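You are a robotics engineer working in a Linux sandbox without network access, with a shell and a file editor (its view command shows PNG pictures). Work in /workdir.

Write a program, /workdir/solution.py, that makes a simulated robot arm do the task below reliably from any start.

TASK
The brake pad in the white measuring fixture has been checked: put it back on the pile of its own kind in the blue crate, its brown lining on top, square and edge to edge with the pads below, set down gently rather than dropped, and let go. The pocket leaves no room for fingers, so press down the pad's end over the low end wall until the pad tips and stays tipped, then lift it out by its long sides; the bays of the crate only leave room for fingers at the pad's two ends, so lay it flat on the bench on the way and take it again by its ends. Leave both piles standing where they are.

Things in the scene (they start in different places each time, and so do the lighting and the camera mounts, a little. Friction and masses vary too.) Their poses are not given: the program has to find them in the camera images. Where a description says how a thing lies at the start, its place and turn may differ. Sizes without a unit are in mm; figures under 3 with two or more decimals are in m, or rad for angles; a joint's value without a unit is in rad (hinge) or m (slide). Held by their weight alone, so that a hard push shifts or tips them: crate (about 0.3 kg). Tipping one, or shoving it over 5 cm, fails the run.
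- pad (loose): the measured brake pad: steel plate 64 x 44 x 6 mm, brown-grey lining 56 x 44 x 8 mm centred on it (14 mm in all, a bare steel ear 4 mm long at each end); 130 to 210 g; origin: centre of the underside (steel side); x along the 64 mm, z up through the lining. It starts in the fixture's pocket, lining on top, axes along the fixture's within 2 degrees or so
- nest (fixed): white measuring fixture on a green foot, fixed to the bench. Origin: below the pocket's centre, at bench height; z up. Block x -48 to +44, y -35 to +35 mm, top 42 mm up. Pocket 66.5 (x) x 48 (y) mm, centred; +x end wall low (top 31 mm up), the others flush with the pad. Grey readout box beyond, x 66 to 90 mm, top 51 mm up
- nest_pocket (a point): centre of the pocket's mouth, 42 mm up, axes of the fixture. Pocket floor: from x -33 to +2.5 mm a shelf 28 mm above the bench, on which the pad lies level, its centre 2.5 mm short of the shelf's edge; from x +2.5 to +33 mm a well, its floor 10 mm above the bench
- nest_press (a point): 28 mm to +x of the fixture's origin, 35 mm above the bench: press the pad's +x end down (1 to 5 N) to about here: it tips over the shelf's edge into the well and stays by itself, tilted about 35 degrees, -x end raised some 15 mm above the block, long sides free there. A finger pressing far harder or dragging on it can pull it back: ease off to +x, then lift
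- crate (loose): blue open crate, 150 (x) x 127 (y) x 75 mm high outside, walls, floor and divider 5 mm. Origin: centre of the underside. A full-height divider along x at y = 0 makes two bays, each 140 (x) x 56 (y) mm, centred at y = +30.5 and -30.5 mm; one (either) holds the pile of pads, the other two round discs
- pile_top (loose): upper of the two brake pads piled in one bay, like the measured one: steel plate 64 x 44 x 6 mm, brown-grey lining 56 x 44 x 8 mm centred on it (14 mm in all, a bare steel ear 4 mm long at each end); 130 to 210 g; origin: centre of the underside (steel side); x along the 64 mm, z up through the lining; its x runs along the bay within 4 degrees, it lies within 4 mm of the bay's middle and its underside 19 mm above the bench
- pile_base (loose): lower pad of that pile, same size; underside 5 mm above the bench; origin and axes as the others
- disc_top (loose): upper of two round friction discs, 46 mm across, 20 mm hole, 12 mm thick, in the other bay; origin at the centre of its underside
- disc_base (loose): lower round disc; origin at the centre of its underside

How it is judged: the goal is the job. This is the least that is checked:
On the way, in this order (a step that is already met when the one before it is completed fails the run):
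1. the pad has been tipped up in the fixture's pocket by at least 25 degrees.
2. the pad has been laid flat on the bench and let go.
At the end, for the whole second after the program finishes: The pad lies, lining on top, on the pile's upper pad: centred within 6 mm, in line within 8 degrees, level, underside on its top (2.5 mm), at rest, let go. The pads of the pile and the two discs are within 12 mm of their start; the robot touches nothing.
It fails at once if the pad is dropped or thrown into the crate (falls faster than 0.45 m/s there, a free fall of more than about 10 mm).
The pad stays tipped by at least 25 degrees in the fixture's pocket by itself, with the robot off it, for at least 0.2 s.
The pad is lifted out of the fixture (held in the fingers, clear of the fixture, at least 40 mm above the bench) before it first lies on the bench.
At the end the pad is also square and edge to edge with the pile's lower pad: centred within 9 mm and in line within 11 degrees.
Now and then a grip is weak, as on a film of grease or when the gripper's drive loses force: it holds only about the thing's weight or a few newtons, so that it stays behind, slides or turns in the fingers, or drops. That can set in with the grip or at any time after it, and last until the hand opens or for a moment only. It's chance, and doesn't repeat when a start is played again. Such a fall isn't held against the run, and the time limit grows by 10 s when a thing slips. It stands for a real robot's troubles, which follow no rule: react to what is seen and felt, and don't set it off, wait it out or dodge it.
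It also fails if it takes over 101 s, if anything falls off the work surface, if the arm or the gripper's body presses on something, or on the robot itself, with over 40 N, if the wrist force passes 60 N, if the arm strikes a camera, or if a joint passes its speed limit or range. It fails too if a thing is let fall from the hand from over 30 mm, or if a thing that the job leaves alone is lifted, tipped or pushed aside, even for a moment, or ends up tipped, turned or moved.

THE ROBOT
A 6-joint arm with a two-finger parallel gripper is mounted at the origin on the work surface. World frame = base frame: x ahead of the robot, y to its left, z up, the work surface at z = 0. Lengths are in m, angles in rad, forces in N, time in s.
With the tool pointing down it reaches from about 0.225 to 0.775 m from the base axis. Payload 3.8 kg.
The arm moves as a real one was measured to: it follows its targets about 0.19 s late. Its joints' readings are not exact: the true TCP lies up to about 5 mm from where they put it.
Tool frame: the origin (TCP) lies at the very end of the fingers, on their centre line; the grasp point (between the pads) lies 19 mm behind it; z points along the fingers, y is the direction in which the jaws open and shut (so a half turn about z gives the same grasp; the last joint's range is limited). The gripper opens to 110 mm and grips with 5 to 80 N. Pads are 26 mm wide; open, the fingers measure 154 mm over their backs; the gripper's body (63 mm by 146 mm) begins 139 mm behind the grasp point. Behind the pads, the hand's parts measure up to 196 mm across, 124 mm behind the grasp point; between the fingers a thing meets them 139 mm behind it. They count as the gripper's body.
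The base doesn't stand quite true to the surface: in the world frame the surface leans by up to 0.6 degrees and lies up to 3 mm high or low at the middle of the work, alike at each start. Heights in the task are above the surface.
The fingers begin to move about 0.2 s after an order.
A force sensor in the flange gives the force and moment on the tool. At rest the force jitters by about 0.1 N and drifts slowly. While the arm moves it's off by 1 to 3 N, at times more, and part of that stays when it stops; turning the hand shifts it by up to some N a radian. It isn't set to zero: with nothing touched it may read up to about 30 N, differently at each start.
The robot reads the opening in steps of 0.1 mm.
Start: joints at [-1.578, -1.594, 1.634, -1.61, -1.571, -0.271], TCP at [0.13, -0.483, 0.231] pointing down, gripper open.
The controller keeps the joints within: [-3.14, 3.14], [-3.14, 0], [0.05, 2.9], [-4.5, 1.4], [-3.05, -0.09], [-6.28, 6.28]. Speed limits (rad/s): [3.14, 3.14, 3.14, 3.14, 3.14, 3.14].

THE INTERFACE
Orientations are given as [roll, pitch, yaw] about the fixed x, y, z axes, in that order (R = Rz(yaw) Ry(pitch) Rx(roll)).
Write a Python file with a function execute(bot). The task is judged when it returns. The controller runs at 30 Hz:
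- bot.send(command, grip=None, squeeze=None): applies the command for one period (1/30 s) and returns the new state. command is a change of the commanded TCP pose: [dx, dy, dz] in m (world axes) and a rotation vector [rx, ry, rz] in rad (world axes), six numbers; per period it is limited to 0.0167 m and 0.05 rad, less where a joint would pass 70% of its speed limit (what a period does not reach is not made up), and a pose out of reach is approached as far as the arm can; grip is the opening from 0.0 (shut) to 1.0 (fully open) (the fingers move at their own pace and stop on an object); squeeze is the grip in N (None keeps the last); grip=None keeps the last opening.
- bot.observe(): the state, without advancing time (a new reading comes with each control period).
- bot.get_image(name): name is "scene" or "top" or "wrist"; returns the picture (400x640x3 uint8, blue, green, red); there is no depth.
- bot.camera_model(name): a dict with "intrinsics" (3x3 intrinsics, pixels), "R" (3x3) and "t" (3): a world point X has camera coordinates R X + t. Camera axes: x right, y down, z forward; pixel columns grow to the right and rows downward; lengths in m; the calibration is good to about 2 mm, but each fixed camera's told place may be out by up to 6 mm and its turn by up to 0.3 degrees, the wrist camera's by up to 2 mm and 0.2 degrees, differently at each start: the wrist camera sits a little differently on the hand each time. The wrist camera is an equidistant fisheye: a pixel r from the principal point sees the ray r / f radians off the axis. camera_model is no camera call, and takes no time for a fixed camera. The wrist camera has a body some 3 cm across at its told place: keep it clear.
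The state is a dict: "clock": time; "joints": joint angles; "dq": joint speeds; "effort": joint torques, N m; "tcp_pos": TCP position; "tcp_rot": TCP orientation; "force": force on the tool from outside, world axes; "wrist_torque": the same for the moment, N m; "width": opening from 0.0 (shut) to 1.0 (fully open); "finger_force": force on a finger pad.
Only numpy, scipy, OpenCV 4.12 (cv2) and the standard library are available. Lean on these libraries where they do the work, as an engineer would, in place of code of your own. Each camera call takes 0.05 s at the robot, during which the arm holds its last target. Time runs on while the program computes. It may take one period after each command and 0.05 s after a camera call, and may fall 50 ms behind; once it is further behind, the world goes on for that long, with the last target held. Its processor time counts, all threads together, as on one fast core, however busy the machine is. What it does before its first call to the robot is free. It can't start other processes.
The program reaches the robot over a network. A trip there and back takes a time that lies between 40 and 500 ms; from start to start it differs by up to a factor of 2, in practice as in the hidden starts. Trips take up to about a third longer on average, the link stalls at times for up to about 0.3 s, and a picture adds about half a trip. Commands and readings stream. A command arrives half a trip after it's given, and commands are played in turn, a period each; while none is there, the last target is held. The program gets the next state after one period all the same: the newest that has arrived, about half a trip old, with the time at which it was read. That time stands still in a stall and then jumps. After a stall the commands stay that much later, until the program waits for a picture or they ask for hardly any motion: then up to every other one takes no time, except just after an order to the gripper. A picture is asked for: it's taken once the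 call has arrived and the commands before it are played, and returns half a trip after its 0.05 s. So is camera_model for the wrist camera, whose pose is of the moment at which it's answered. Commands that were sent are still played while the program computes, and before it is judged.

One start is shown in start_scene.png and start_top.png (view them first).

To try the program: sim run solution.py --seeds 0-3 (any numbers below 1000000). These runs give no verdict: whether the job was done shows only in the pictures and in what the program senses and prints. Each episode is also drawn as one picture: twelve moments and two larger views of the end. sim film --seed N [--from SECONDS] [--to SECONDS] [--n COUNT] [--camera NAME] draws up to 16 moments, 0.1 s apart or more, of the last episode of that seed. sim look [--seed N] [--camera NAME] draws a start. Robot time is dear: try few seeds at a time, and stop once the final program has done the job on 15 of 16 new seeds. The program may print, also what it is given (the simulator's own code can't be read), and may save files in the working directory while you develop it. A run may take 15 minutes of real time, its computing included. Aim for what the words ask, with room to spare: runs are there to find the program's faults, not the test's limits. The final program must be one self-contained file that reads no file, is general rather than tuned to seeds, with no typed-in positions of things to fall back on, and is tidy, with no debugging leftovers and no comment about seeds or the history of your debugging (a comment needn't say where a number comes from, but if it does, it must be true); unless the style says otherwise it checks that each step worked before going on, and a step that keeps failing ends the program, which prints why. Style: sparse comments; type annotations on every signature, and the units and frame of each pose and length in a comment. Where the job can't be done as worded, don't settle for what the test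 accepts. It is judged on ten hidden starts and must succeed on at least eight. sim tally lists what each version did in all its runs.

View /workdir/start_scene.png

View /workdir/start_top.png

```bash
cd /workdir; ls -la; sim --help; sim run --help; sim look --help; sim film --help; python3 -V; nproc
```

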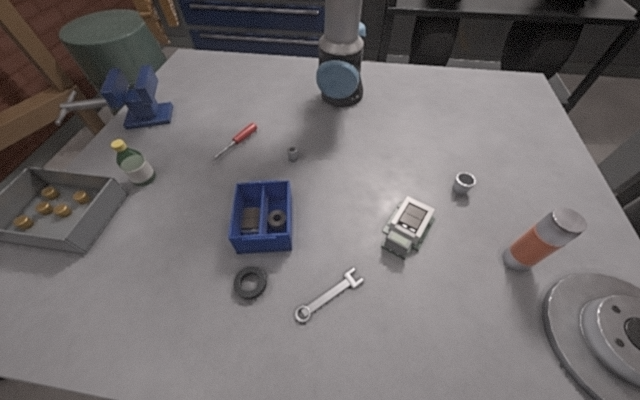

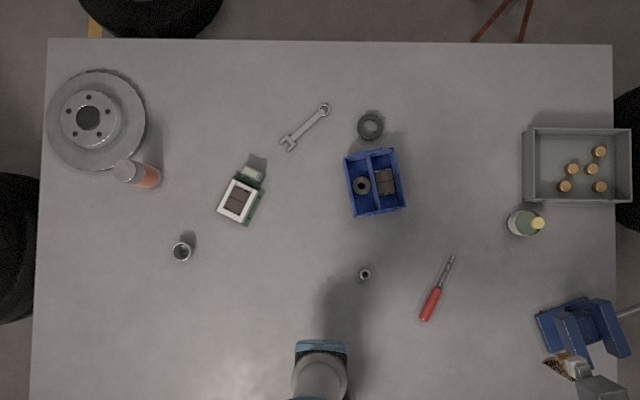

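```text
total 660
drwxr-xr-x  3 agent agent   4096 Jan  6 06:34 .
drwxr-xr-x 23 root  root    4096 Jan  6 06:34 ..
drwxr-xr-x  2 agent agent   4096 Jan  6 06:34 pics
-rw-r--r--  1 agent agent 344086 Jan  1  1970 start_scene.png
-rw-r--r--  1 agent agent 313658 Jan  1  1970 start_top.png
usage: sim [-h] {run,look,film,tally} ...

positional arguments:
  {run,look,film,tally}

options:
  -h, --help            show this help message and exit
usage: sim run [-h] [--seeds SEEDS] [--film] program

positional arguments:
  program

options:
  -h, --help     show this help message and exit
  --seeds SEEDS
  --film
usage: sim look [-h] [--seed SEED] [--camera CAMERA]

options:
  -h, --help       show this help message and exit
  --seed SEED
  --camera CAMERA
usage: sim film [-h] [--seed SEED] [--from START] [--to STOP] [--n N]
                [--camera CAMERA]

options:
  -h, --help       show this help message and exit
  --seed SEED
  --from START
  --to STOP
  --n N
  --camera CAMERA
Python 3.13.15
4
```

```bash
cd /workdir; for s in 1 2 3 4 5 6; do sim look --seed $s --camera top; done; sim look --seed 1 --camera wrist; ls pics; sim tally; python3 -c "import matplotlib" ; pip list 2>/dev/null
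```

```text
picture: /workdir/pics/look_1.png
picture: /workdir/pics/look_2.png
picture: /workdir/pics/look_3.png
picture: /workdir/pics/look_4.png
picture: /workdir/pics/look_5.png
picture: /workdir/pics/look_6.png
picture: /workdir/pics/look_7.png
look_1.png
look_2.png
look_3.png
look_4.png
look_5.png
look_6.png
look_7.png
no runs yet
Traceback (most recent call last):
  File "<string>", line 1, in <module>
    import matplotlib
ModuleNotFoundError: No module named 'matplotlib'
```

```bash
cd /workdir; python3 -c "
import cv2,numpy as np
ims=[cv2.imread(f'pics/look_{i}.png') for i in range(1,8)]
print([i.shape for i in ims])
cv2.imwrite('m.png',np.vstack([np.hstack(ims[i:i+2]) for i in (0,2,4)]))"
```

View /workdir/m.png

View /workdir/pics/look_7.png

```text
[(400, 640, 3), (400, 640, 3), (400, 640, 3), (400, 640, 3), (400, 640, 3), (400, 640, 3), (400, 640, 3)]
```

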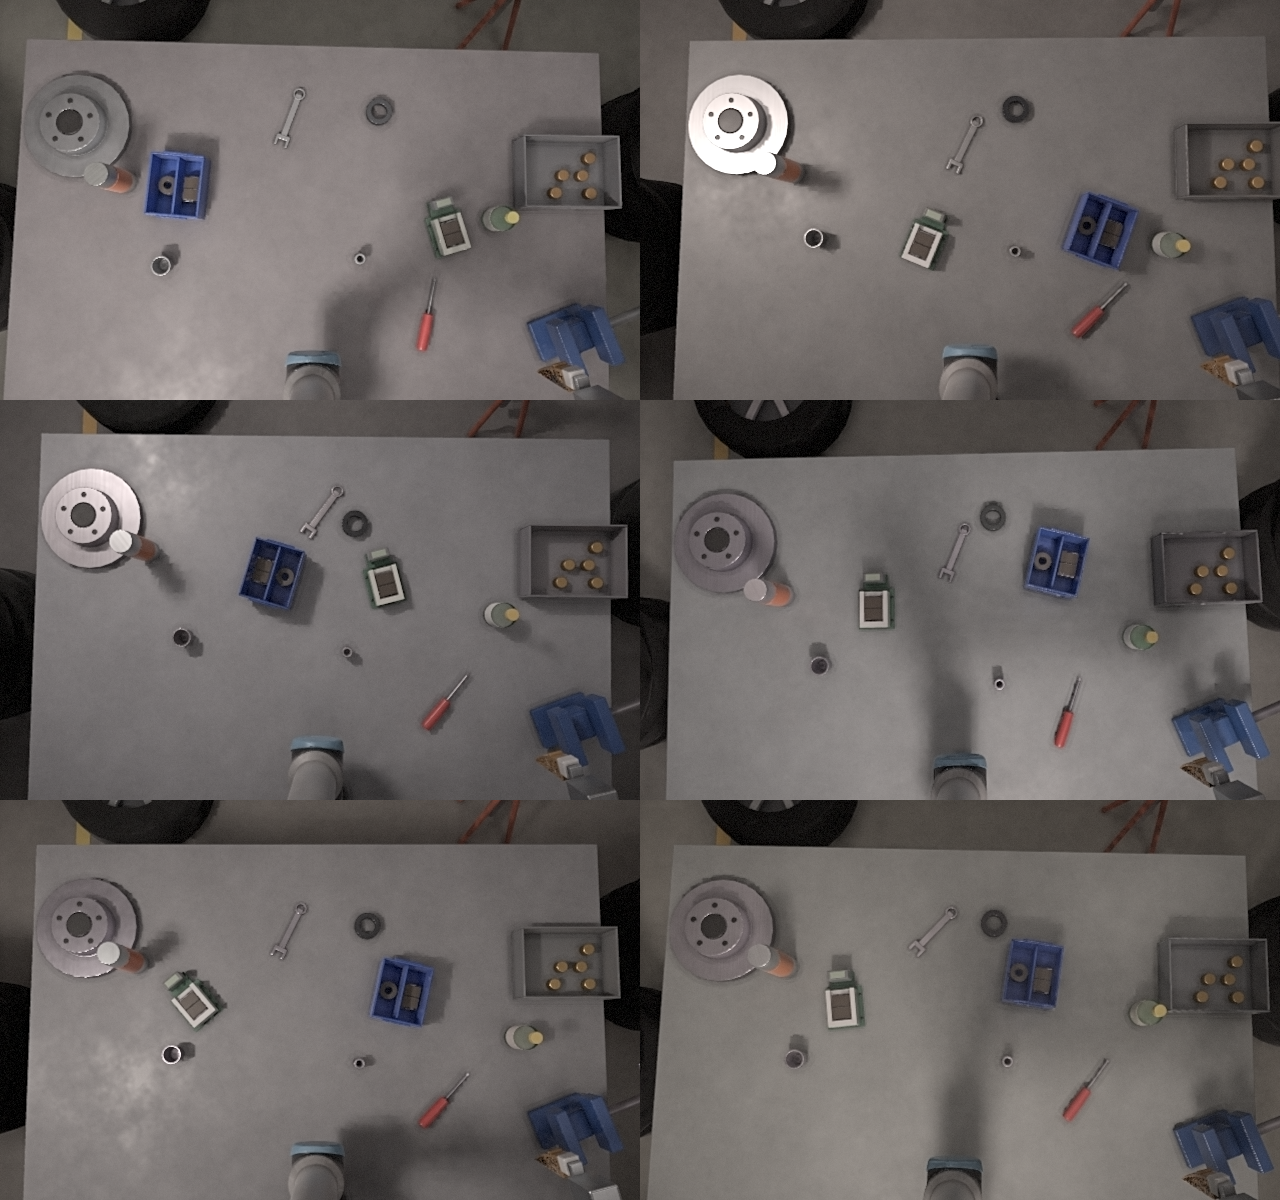

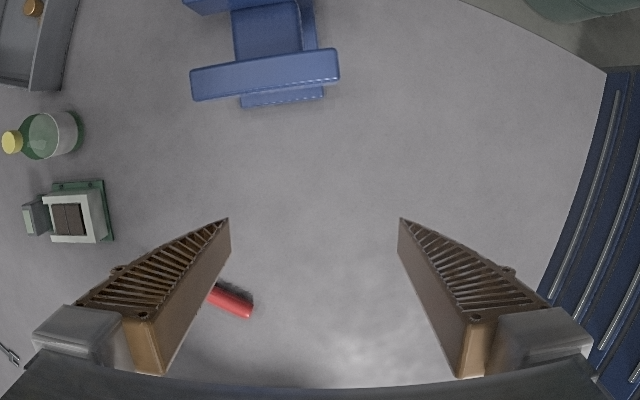

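```bash
cd /workdir; mkdir -p dev data; cat > dev/p0.py <<'E'
import numpy as np, cv2, pickle
def execute(bot):
    np.set_printoptions(precision=4,suppress=True)
    s=bot.observe(); print(s)
    for n in ('top','scene','wrist'):
        print(n,bot.camera_model(n), bot.observe()['clock'])
        im=bot.get_image(n); print(bot.observe()['clock'])
    for i in range(45):
        s=bot.send([0,0,0.002 if i<10 else 0,0,0,0],grip=0.0)
        print(i,round(s['clock'],3),np.array(s['tcp_pos']),s['width'],np.array(s['force']),s['finger_force'])
    cv2.imwrite('data/closed.png',bot.get_image('wrist'))
    print(bot.observe())
E
sim run dev/p0.py --seeds 1
python3 -c "
import cv2,numpy as np
c=[(1,448,226),(2,285,238),(3,385,180),(4,236,203),(5,192,200),(6,203,200)]
d=[(1,178,186),(2,460,230),(3,273,173),(4,418,163),(5,402,190),(6,393,173)]
def crop(i,x,y): return cv2.resize(cv2.imread(f'pics/look_{i}.png')[y-50:y+50,x-50:x+50],None,fx=4,fy=4,interpolation=cv2.INTER_CUBIC)
a=[crop(*k) for k in c+d]
cv2.imwrite('m.png',np.vstack([np.hstack(a[i:i+4]) for i in (0,4,8)]))"
```

View /workdir/m.png

```text
seed 1: ran (3.98 s)
  peaks (forces smoothed over 0.04 s; joint_speed as a share of its limit): {'wrist_N': 0.46, 'joint_speed': 0.05}
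  printed:
    {'clock': 0.0, 'joints': array([-1.5783, -1.5943,  1.6338, -1.6103, -1.5708, -0.2713]), 'dq': array([-0.0006,  0.0003, -0.0018,  0.0004,  0.0019,  0.0018]), 'effort': array([  0.0739, -23.5404, -24.5606,  -2.8159,   0.0242,   0.0049]), 'tcp_pos': array([ 0.1304, -0.4827,  0.2311]), 'tcp_rot': array([-3.1416,  0.    ,  1.8346]), 'force': array([ 0.4374, -4.2735, -1.746 ]), 'wrist_torque': array([-0.045 ,  0.0027, -0.0076]), 'finger_force': 0.0, 'width': 0.9999095022624434}
    top {'intrinsics': array([[469.8676,   0.    , 328.1782],
           [  0.    , 469.8676, 199.2393],
           [  0.    ,   0.    ,   1.    ]]), 'R': array([[ 0.0144, -0.9996,  0.0237],
           [-0.9972, -0.0161, -0.0727],
           [ 0.0731, -0.0226, -0.9971]]), 't': array([-0.0351,  0.5398,  1.1562])} 0.0
    0.175
    scene {'intrinsics': array([[276.8582,   0.    , 319.7818],
           [  0.    , 276.8582, 202.0199],
           [  0.    ,   0.    ,   1.    ]]), 'R': array([[-0.288 ,  0.9576, -0.0082],
           [ 0.8113,  0.2394, -0.5334],
           [-0.5088, -0.1603, -0.8458]]), 't': array([ 0.1821, -0.4193,  0.9788])} 0.175
    0.4167
    wrist {'intrinsics': array([[364.794 ,   0.    , 321.3026],
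           [  0.    , 364.794 , 195.4452],
           [  0.    ,   0.    ,   1.    ]]), 'R': array([[-0.9655, -0.2606, -0.0005],
           [-0.2525,  0.9352,  0.2482],
           [-0.0642,  0.2397, -0.9687]]), 't': array([-0.0035,  0.4517,  0.583 ])} 0.575
    0.8417
    0 0.883 [ 0.1304 -0.4827  0.2311] 0.9999095022624434 [ 0.3889 -4.1685 -1.8889] 0.0
    1 0.9 [ 0.1304 -0.4827  0.2311] 0.9999095022624434 [ 0.411  -4.2893 -1.7627] 0.0
    2 0.958 [ 0.1304 -0.4827  0.2311] 0.9999095022624434 [ 0.3814 -4.0662 -1.7363] 0.0
    3 0.983 [ 0.1304 -0.4827  0.2311] 0.9999095022624434 [ 0.3112 -4.1674 -1.8039] 0.0
    4 1.008 [ 0.1304 -0.4827  0.2311] 0.9999095022624434 [ 0.3515 -4.2835 -1.7563] 0.0
    5 1.042 [ 0.1304 -0.4827  0.2311] 0.9999095022624434 [ 0.3233 -4.4486 -1.8438] 0.0
    6 1.083 [ 0.1304 -0.4826  0.2313] 0.9999095022624434 [ 0.3729 -4.192  -2.1477] 0.0
    7 1.125 [ 0.1304 -0.4826  0.232 ] 0.9999095022624434 [ 0.9694 -3.923  -2.6975] 0.0
    8 1.158 [ 0.1304 -0.4826  0.233 ] 0.9999095022624434 [ 0.2377 -4.2476 -2.7846] 0.0
    9 1.183 [ 0.1304 -0.4826  0.2339] 0.9999095022624434 [ 0.1952 -3.6054 -2.1549] 0.0
    10 1.2 [ 0.1304 -0.4826  0.2345] 0.9953122171945701 [ 0.5232 -3.7522 -2.0795] 0.0
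    11 1.225 [ 0.1304 -0.4827  0.2356] 0.956235294117647 [ 0.0933 -3.9032 -1.7215] 0.0
    12 1.258 [ 0.1304 -0.4827  0.2371] 0.8711855203619909 [ 0.7863 -3.4186 -2.3562] 0.0
    13 1.317 [ 0.1304 -0.4827  0.24  ] 0.6780995475113122 [ 0.5231 -3.9892 -1.2296] 0.0
    14 1.358 [ 0.1304 -0.4827  0.2423] 0.5263891402714932 [ 0.5621 -3.9173 -1.8459] 0.0
    15 1.383 [ 0.1304 -0.4827  0.2437] 0.4332941176470588 [ 1.2358 -3.5353 -1.4776] 0.0
    16 1.417 [ 0.1304 -0.4828  0.2454] 0.3091674208144796 [ 0.9965 -3.9361 -1.9736] 0.0
    17 1.45 [ 0.1304 -0.4828  0.2469] 0.18274208144796378 [ 1.1795 -3.5859 -2.0837] 0.0
    18 1.467 [ 0.1304 -0.4828  0.2476] 0.1287239819004525 [ 0.8153 -3.6377 -2.1804] 0.0
    19 1.525 [ 0.1304 -0.4828  0.2491] 0.037927601809954754 [ 0.9495 -4.0119 -1.6019] 0.0
    20 1.558 [ 0.1304 -0.4828  0.2497] 0.01838914027149321 [ 0.7686 -3.6803 -1.6588] 0.0
    21 1.583 [ 0.1304 -0.4828  0.25  ] 0.011493212669683256 [ 0.7852 -3.594  -2.1912] 0.0
    22 1.617 [ 0.1304 -0.4828  0.2503] 0.005746606334841628 [ 0.8876 -3.2347 -2.1641] 0.0
    23 1.642 [ 0.1304 -0.4827  0.2505] 0.004597285067873303 [ 0.7427 -3.3483 -2.0043] 0.0
    24 1.683 [ 0.1304 -0.4827  0.2507] 0.004597285067873303 [ 0.7271 -3.9834 -2.208 ] 0.0
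    25 1.717 [ 0.1304 -0.4827  0.2508] 0.004597285067873303 [ 0.7615 -4.0031 -2.1148] 0.0
    26 1.758 [ 0.1304 -0.4827  0.2509] 0.004597285067873303 [ 0.4881 -4.1098 -2.0815] 0.0
    27 1.792 [ 0.1304 -0.4827  0.251 ] 0.004597285067873303 [ 0.3502 -3.818  -2.1023] 0.0
    28 1.817 [ 0.1304 -0.4827  0.251 ] 0.004597285067873303 [ 0.4529 -3.9681 -2.3252] 0.0
    29 1.85 [ 0.1304 -0.4827  0.251 ] 0.004597285067873303 [ 0.4814 -3.8967 -2.0326] 0.0
    30 1.892 [ 0.1304 -0.4827  0.251 ] 0.004597285067873303 [ 0.51   -4.0201 -2.1902] 0.0
    31 1.917 [ 0.1304 -0.4827  0.2511] 0.004597285067873303 [ 0.3062 -4.0518 -2.2904] 0.0
    32 1.95 [ 0.1304 -0.4827  0.2511] 0.004597285067873303 [ 0.5743 -3.9694 -2.1559] 0.0
    33 1.983 [ 0.1304 -0.4827  0.2511] 0.004597285067873303 [ 0.4836 -4.0085 -2.0657] 0.0
    34 2.017 [ 0.1304 -0.4827  0.2511] 0.004597285067873303 [ 0.4942 -3.8942 -1.9773] 0.0
    35 2.058 [ 0.1304 -0.4827  0.2511] 0.004597285067873303 [ 0.408  -4.0579 -2.1418] 0.0
    36 2.083 [ 0.1304 -0.4827  0.2511] 0.004597285067873303 [ 0.5658 -3.8562 -2.0712] 0.0
    37 2.117 [ 0.1304 -0.4827  0.2511] 0.004597285067873303 [ 0.4717 -4.0636 -2.1663] 0.0
    38 2.15 [ 0.1304 -0.4827  0.2511] 0.004597285067873303 [ 0.3987 -4.0231 -2.1494] 0.0
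    39 2.183 [ 0.1304 -0.4827  0.2511] 0.004597285067873303 [ 0.3936 -3.8935 -2.3097] 0.0
    40 2.217 [ 0.1304 -0.4827  0.2511] 0.004597285067873303 [ 0.3698 -4.2469 -2.1416] 0.0
    41 2.25 [ 0.1304 -0.4827  0.2511] 0.004597285067873303 [ 0.4261 -4.1177 -2.1352] 0.0
    42 2.283 [ 0.1304 -0.4827  0.2511] 0.004597285067873303 [ 0.6141 -3.9854 -2.164 ] 0.0
    43 2.317 [ 0.1304 -0.4827  0.2511] 0.004597285067873303 [ 0.5687 -3.8546 -2.0833] 0.0
    44 2.35 [ 0.1304 -0.4827  0.2511] 0.004597285067873303 [ 0.4746 -4.0864 -2.1824] 0.0
    {'clock': 2.6, 'joints': array([-1.5783, -1.595 ,  1.5834, -1.5592, -1.5708, -0.2713]), 'dq': array([-0.0008, -0.0002, -0.0009, -0.    , -0.0005,  0.0009]), 'effort': array([  0.0677, -23.5365, -24.5834,  -2.8038,   0.017 ,  -0.0047]), 'tcp_pos': array([ 0.1304, -0.4827,  0.2511]), 'tcp_rot': array([-3.1416, -0.    ,  1.8346]), 'force': array([ 0.4376, -4.1088, -2.3768]), 'wrist_torque': array([-0.0561, -0.0024, -0.0126]), 'finger_force': 0.0, 'width': 0.004597285067873303}
seed 1 drawn, picture: /workdir/pics/film_1_1.png
1 run
```

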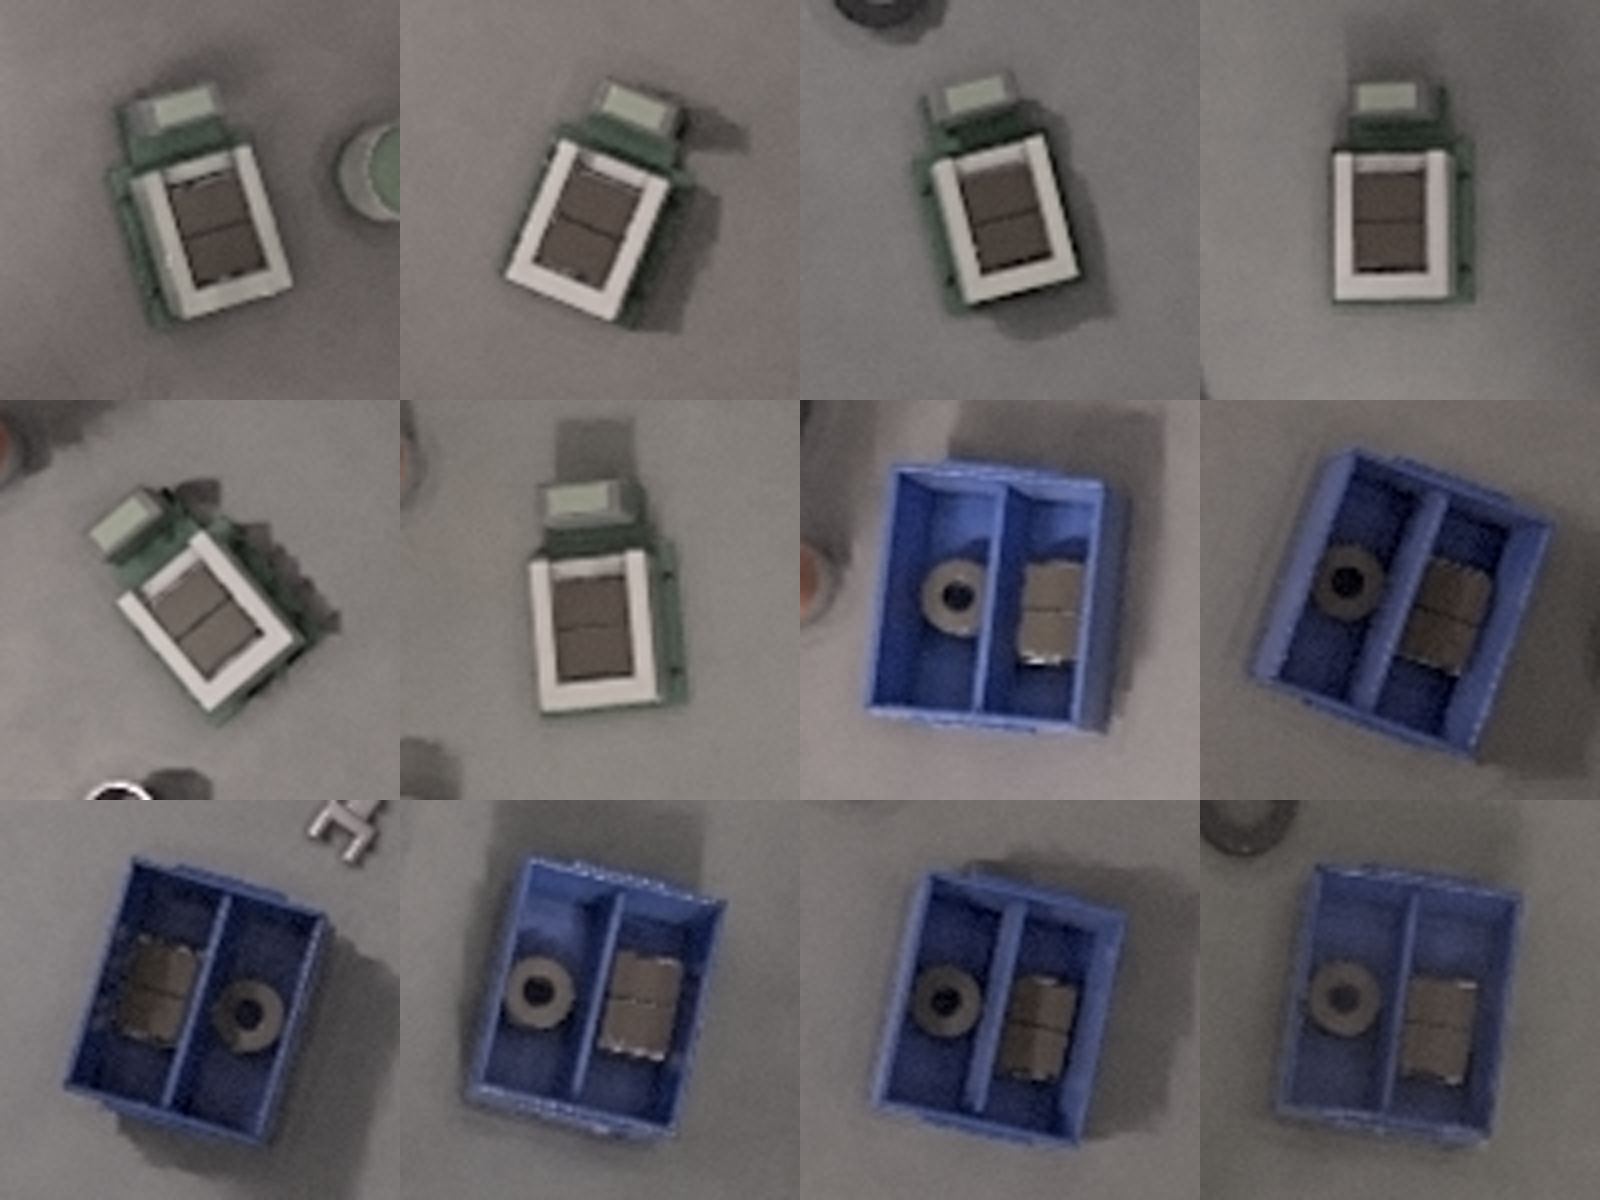

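```bash
cd /workdir; cat > dev/base.py <<'E'
import numpy as np, cv2, pickle, time
from scipy.spatial.transform import Rotation as Rot
from scipy.optimize import least_squares, minimize
DT=1/30
def down(yaw,tilt=0.0): return Rot.from_euler('z',yaw)*Rot.from_euler('y',tilt)*Rot.from_euler('xz',[np.pi,np.pi])
class Arm:
    def __init__(s,bot):
        s.bot=bot; s.st=bot.observe(); s.p=np.array(s.st['tcp_pos']); s.r=Rot.from_euler('xyz',s.st['tcp_rot']); s.log=[]
    def step(s,p=None,r=None,**k):
        p=s.p if p is None else np.array(p,float); r=s.r if r is None else r
        s.st=s.bot.send(list(p-s.p)+list((r*s.r.inv()).as_rotvec()),**k); s.p,s.r=p,r
        s.log.append((s.st,p))
    def move(s,p,r=None,v=0.3,w=1.0):
        p=np.array(p,float); r=s.r if r is None else r; p0,r0=s.p,s.r; rv=(r*r0.inv()).as_rotvec()
        d=np.linalg.norm(p-p0)
        n=int(np.ceil(max(d/v,np.linalg.norm(rv)/w,0.2)/DT))
        for i in range(1,n+1):
            u=(1-np.cos(np.pi*i/n))/2
            s.step(p0+u*(p-p0),Rot.from_rotvec(u*rv)*r0)
    def wait(s,t,**k):
        for i in range(int(t/DT)): s.step(**k)
def backp(cam,uv,z):
    K,R,t=cam['intrinsics'],cam['R'],cam['t']; C=-R.T@t
    d=np.c_[uv,np.ones(len(uv))]@np.linalg.inv(K).T@R
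    return C+d*((z-C[2])/d[:,2])[:,None]
def coarse(im,cam):
    f=cv2.GaussianBlur(im,(0,0),0.8).astype(np.float32)+1; b,g,r=cv2.split(f)
    blue=((b/np.maximum(r,g)>1.4)&(b>25)).astype(np.uint8)
    n,l,st,c=cv2.connectedComponentsWithStats(cv2.morphologyEx(blue,cv2.MORPH_CLOSE,np.ones((5,5))))
    for i in range(1,n):
        if st[i,4]<1500: continue
        P=backp(cam,np.argwhere(l==i)[:,::-1],0.05)
        if P[:,0].mean()>0.3:
            (x,y),(w,h),a=cv2.minAreaRect(P[:,:2].astype(np.float32)); a=(np.radians(a)+np.pi/4)%(np.pi/2)-np.pi/4
            crate=(x,y,a)
    gr=((g/np.maximum(r,b)>1.1)&(g>25)).astype(np.uint8)
    grb=cv2.blur(gr.astype(np.float32),(45,45))
    br=cv2.blur(((r/b>1.12)&(r/b<1.6)&(r/g>1.08)).astype(np.float32),(17,17))
    wh=cv2.blur((g>1.25*cv2.medianBlur(im[:,:,1],61)).astype(np.float32),(37,37))
    sc=grb*br*wh; v,u=np.unravel_index(sc.argmax(),sc.shape)
    m=(g>1.2*cv2.medianBlur(im[:,:,1],61)); Y,X=np.mgrid[:400,:640]; m&=(np.hypot(X-u,Y-v)<30)
    n,l,st,c=cv2.connectedComponentsWithStats(m.astype(np.uint8)); i=1+st[1:,4].argmax()
    P=backp(cam,np.argwhere(l==i)[:,::-1],0.042)
    (x,y),(w,h),a=cv2.minAreaRect(P[:,:2].astype(np.float32)); a=(np.radians(a)+np.pi/4)%(np.pi/2)-np.pi/4
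    return crate,(x,y,a)
E
cat > dev/p1.py <<'E'
def execute(bot):
    np.set_printoptions(precision=4,suppress=True)
    A=Arm(bot); D={'shots':[]}
    D['topcam']=bot.camera_model('top'); D['top']=bot.get_image('top'); D['scenecam']=bot.camera_model('scene'); D['scene']=bot.get_image('scene')
    crate,nest=coarse(D['top'],D['topcam']); print(crate,nest); D['crate']=crate; D['nest']=nest
    def shot(tag):
        A.wait(0.8); im=bot.get_image('wrist'); cam=bot.camera_model('wrist'); st=bot.observe()
        D['shots'].append(dict(tag=tag,im=im,cam=cam,st=st))
        R=Rot.from_euler('xyz',st['tcp_rot']); C=-cam['R'].T@cam['t']
        print(tag,round(st['clock'],1),st['tcp_pos']-A.p,R.inv().apply(C-st['tcp_pos']),(R.inv()*Rot.from_matrix(cam['R'].T)).as_rotvec(),st['force'],st['joints'])
    shot('start')
    A.move([0.3,-0.35,0.3],down(-0.9),v=0.25)
    A.move([crate[0],crate[1],0.3],down(crate[2]),v=0.25,w=0.8)
    A.move([crate[0],crate[1],0.12],down(crate[2]+np.pi/2),w=0.8); shot('crate')
    for sg in (1,-1):
        A.move([crate[0]-sg*0.0305*np.sin(crate[2]),crate[1]+sg*0.0305*np.cos(crate[2]),0.095]); shot('bay')
    A.move([crate[0],crate[1],0.25])
    A.move([nest[0],nest[1],0.25],down(nest[2]),v=0.25,w=0.8)
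    A.move([nest[0],nest[1],0.12]); shot('nest_hi')
    A.move([nest[0],nest[1],0.06]); shot('nest_lo')
    A.wait(0.5,grip=0.5); shot('nest_half')
    A.wait(0.5,grip=0.0); shot('nest_closed')
    A.wait(0.5,grip=1.0)
    A.move([nest[0],nest[1],0.07],down(nest[2]+np.pi/2),w=0.8); shot('nest_90')
    A.move([nest[0],nest[1],0.07],down(nest[2]),w=0.8)
    A.wait(0.8,grip=0.0)
    c,s=np.cos(nest[2]),np.sin(nest[2])
    A.move([nest[0]-0.036*c,nest[1]-0.036*s,0.052]); shot('touch')
    f0=A.st['force'][2]; A.log=[]
    for i in range(300):
        A.step(A.p-[0,0,0.002/30])
        if A.st['force'][2]-f0>10: break
    A.wait(1.0)
    for st,p in A.log[-70::2]: print(round(st['clock'],2),round(p[2],5),round(st['tcp_pos'][2],5),st['force'],st['finger_force'])
    shot('touching')
    A.move(A.p+[0,0,0.03])
    pickle.dump(D,open(f'data/d_{int(nest[0]*1000)}_{int(nest[1]*1000)}.pkl','wb'))
E
cat dev/base.py dev/p1.py > run.py; sim run run.py --seeds 1; ls data
```

```text
seed 1: ran (36.9 s)
  peaks (forces smoothed over 0.04 s; joint_speed as a share of its limit): {'wrist_N': 14.67, 'joint_speed': 0.39}
  printed:
    (0.5689164400100708, 0.3444285988807678, np.float64(-0.06730287443626448)) (0.4594103693962097, -0.3307347893714905, np.float64(0.2927049061963283))
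    start 1.6 [-0.  0.  0.] [-0.0822 -0.0038 -0.2216] [-0.1973  0.1965 -1.5617] [ 0.5188 -4.0958 -1.708 ] [-1.5783 -1.5943  1.6338 -1.6103 -1.5708 -0.2713]
    crate 8.8 [0. 0. 0.] [-0.0822 -0.0038 -0.2216] [-0.1973  0.1965 -1.5617] [-3.1527  3.6424 -0.7697] [ 0.3415 -1.1589  1.3935 -1.8055 -1.5708 -1.162 ]
    bay 10.2 [ 0. -0.  0.] [-0.0822 -0.0038 -0.2216] [-0.1972  0.1965 -1.5617] [-3.6072  3.7961 -0.8951] [ 0.3835 -1.1013  1.3744 -1.8439 -1.5708 -1.12  ]
    bay 11.6 [0. 0. 0.] [-0.0822 -0.0038 -0.2216] [-0.1973  0.1965 -1.5617] [-3.1362  4.3685 -1.9468] [ 0.2976 -1.1826  1.4939 -1.8821 -1.5708 -1.2059]
    nest_hi 16.6 [-0.  0. -0.] [-0.0822 -0.0038 -0.2216] [-0.1972  0.1965 -1.5617] [ 0.8115  2.1024 -1.4145] [-0.8629 -1.3893  1.6997 -1.8812 -1.5708 -1.1557]
    nest_lo 18.0 [ 0. -0. -0.] [-0.0822 -0.0038 -0.2216] [-0.1973  0.1965 -1.5617] [ 1.7008  2.6701 -1.4358] [-0.863  -1.3352  1.7979 -2.0335 -1.5708 -1.1557]
    nest_half 19.7 [ 0. -0.  0.] [-0.0822 -0.0038 -0.2216] [-0.1973  0.1965 -1.5617] [ 1.4614  2.3602 -1.6714] [-0.8629 -1.3352  1.7979 -2.0335 -1.5708 -1.1557]
    nest_closed 21.4 [ 0. -0.  0.] [-0.0822 -0.0038 -0.2216] [-0.1973  0.1965 -1.5617] [ 1.6166  2.3113 -1.6417] [-0.863  -1.3352  1.7979 -2.0335 -1.5708 -1.1557]
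    nest_90 25.1 [-0.  0. -0.] [-0.0822 -0.0038 -0.2216] [-0.1973  0.1965 -1.5617] [-4.827   3.6254 -1.9543] [-0.863  -1.3457  1.7829 -2.008  -1.5708 -2.7265]
    touch 29.3 [ 0.  0. -0.] [-0.0822 -0.0038 -0.2216] [-0.1973  0.1965 -1.5617] [ 2.1442  2.9132 -2.2419] [-0.9249 -1.3734  1.869  -2.0665 -1.5708 -1.2176]
    31.75 0.04707 0.04774 [ 1.0865  2.3122 -1.5601] 0.0
    31.82 0.04693 0.0476 [ 0.7891  2.5028 -1.2544] 0.0
    31.88 0.0468 0.04747 [ 0.7653  2.4411 -1.4825] 0.0
    31.96 0.04667 0.04732 [ 1.0942  2.8724 -1.4489] 0.0
    32.02 0.04653 0.04719 [ 1.2115  2.7608 -1.6185] 0.0
    32.09 0.0464 0.04706 [ 1.0581  2.7455 -1.4699] 0.0
    32.15 0.04627 0.04694 [ 1.0202  2.5173 -1.5288] 0.0
    32.23 0.04613 0.04679 [ 0.9415  2.3263 -1.4973] 0.0
    32.28 0.046 0.04666 [ 1.203   2.4063 -1.458 ] 0.0
    32.35 0.04587 0.04653 [ 0.9293  2.5877 -1.2055] 0.002609424409456551
    32.42 0.04573 0.04642 [ 0.957   2.828  -0.8048] 0.1798238042192679
    32.48 0.0456 0.04631 [ 0.8063  2.8766 -0.1813] 0.5093000608758302
    32.54 0.04547 0.04624 [0.7089 3.0318 0.6043] 0.8281190837442409
    32.59 0.04533 0.04617 [0.3446 2.9491 0.7093] 1.124791469774209
    32.68 0.0452 0.04605 [0.2651 3.2783 2.3031] 1.7161636473610997
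    32.73 0.04507 0.04599 [-0.0522  3.1798  3.0666] 2.0483469897321815
    32.82 0.04493 0.04588 [0.0125 4.046  4.1248] 2.6279026467818767
    32.88 0.0448 0.04583 [-0.4564  4.0222  5.2128] 3.0455478077055886
    32.96 0.04467 0.04573 [-0.5415  4.3519  6.2407] 3.658538341987878
    33.02 0.04453 0.04566 [-0.8698  4.3119  7.3413] 4.09974935464561
    33.08 0.04447 0.04558 [-1.2419  4.6821  8.2181] 4.615715505024127
    33.15 0.04447 0.04551 [-1.4574  4.9895  9.2195] 5.144361113780178
    33.22 0.04447 0.04544 [-1.7084  5.3853 10.4065] 5.68411793676205
    33.28 0.04447 0.04537 [-1.7364  5.5955 11.3316] 6.216783921117894
    33.36 0.04447 0.04532 [-2.2039  5.9482 12.3044] 6.59296013211133
    33.42 0.04447 0.04531 [-2.2102  5.8944 12.3036] 6.737936785211787
    33.48 0.04447 0.0453 [-2.3373  5.8139 12.5385] 6.823028801009059
    33.55 0.04447 0.04529 [-2.2447  6.2583 12.6976] 6.864455774630187
    33.62 0.04447 0.04529 [-2.4315  6.0407 12.7436] 6.886273997806711
    33.68 0.04447 0.04529 [-2.3391  5.8212 12.7571] 6.89462879250641
    33.75 0.04447 0.04529 [-2.4959  6.1111 12.4944] 6.899418562970823
    33.83 0.04447 0.04528 [-2.397   6.1447 12.6779] 6.902236016176175
    33.88 0.04447 0.04528 [-2.707   5.8721 12.5006] 6.903640593518503
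    33.94 0.04447 0.04528 [-2.5023  6.1868 12.5076] 6.904092950426275
    34.0 0.04447 0.04529 [-2.3044  6.0749 12.7912] 6.904139996913727
    touching 35.2 [ 0.0002 -0.0003  0.0008] [-0.0822 -0.0038 -0.2216] [-0.1972  0.1965 -1.5617] [-2.5327  5.976  12.8596] [-0.9248 -1.3655  1.8792 -2.086  -1.5709 -1.2176]
seed 1 drawn, picture: /workdir/pics/film_2_1.png
1 run
closed.png
d_459_-330.pkl
```

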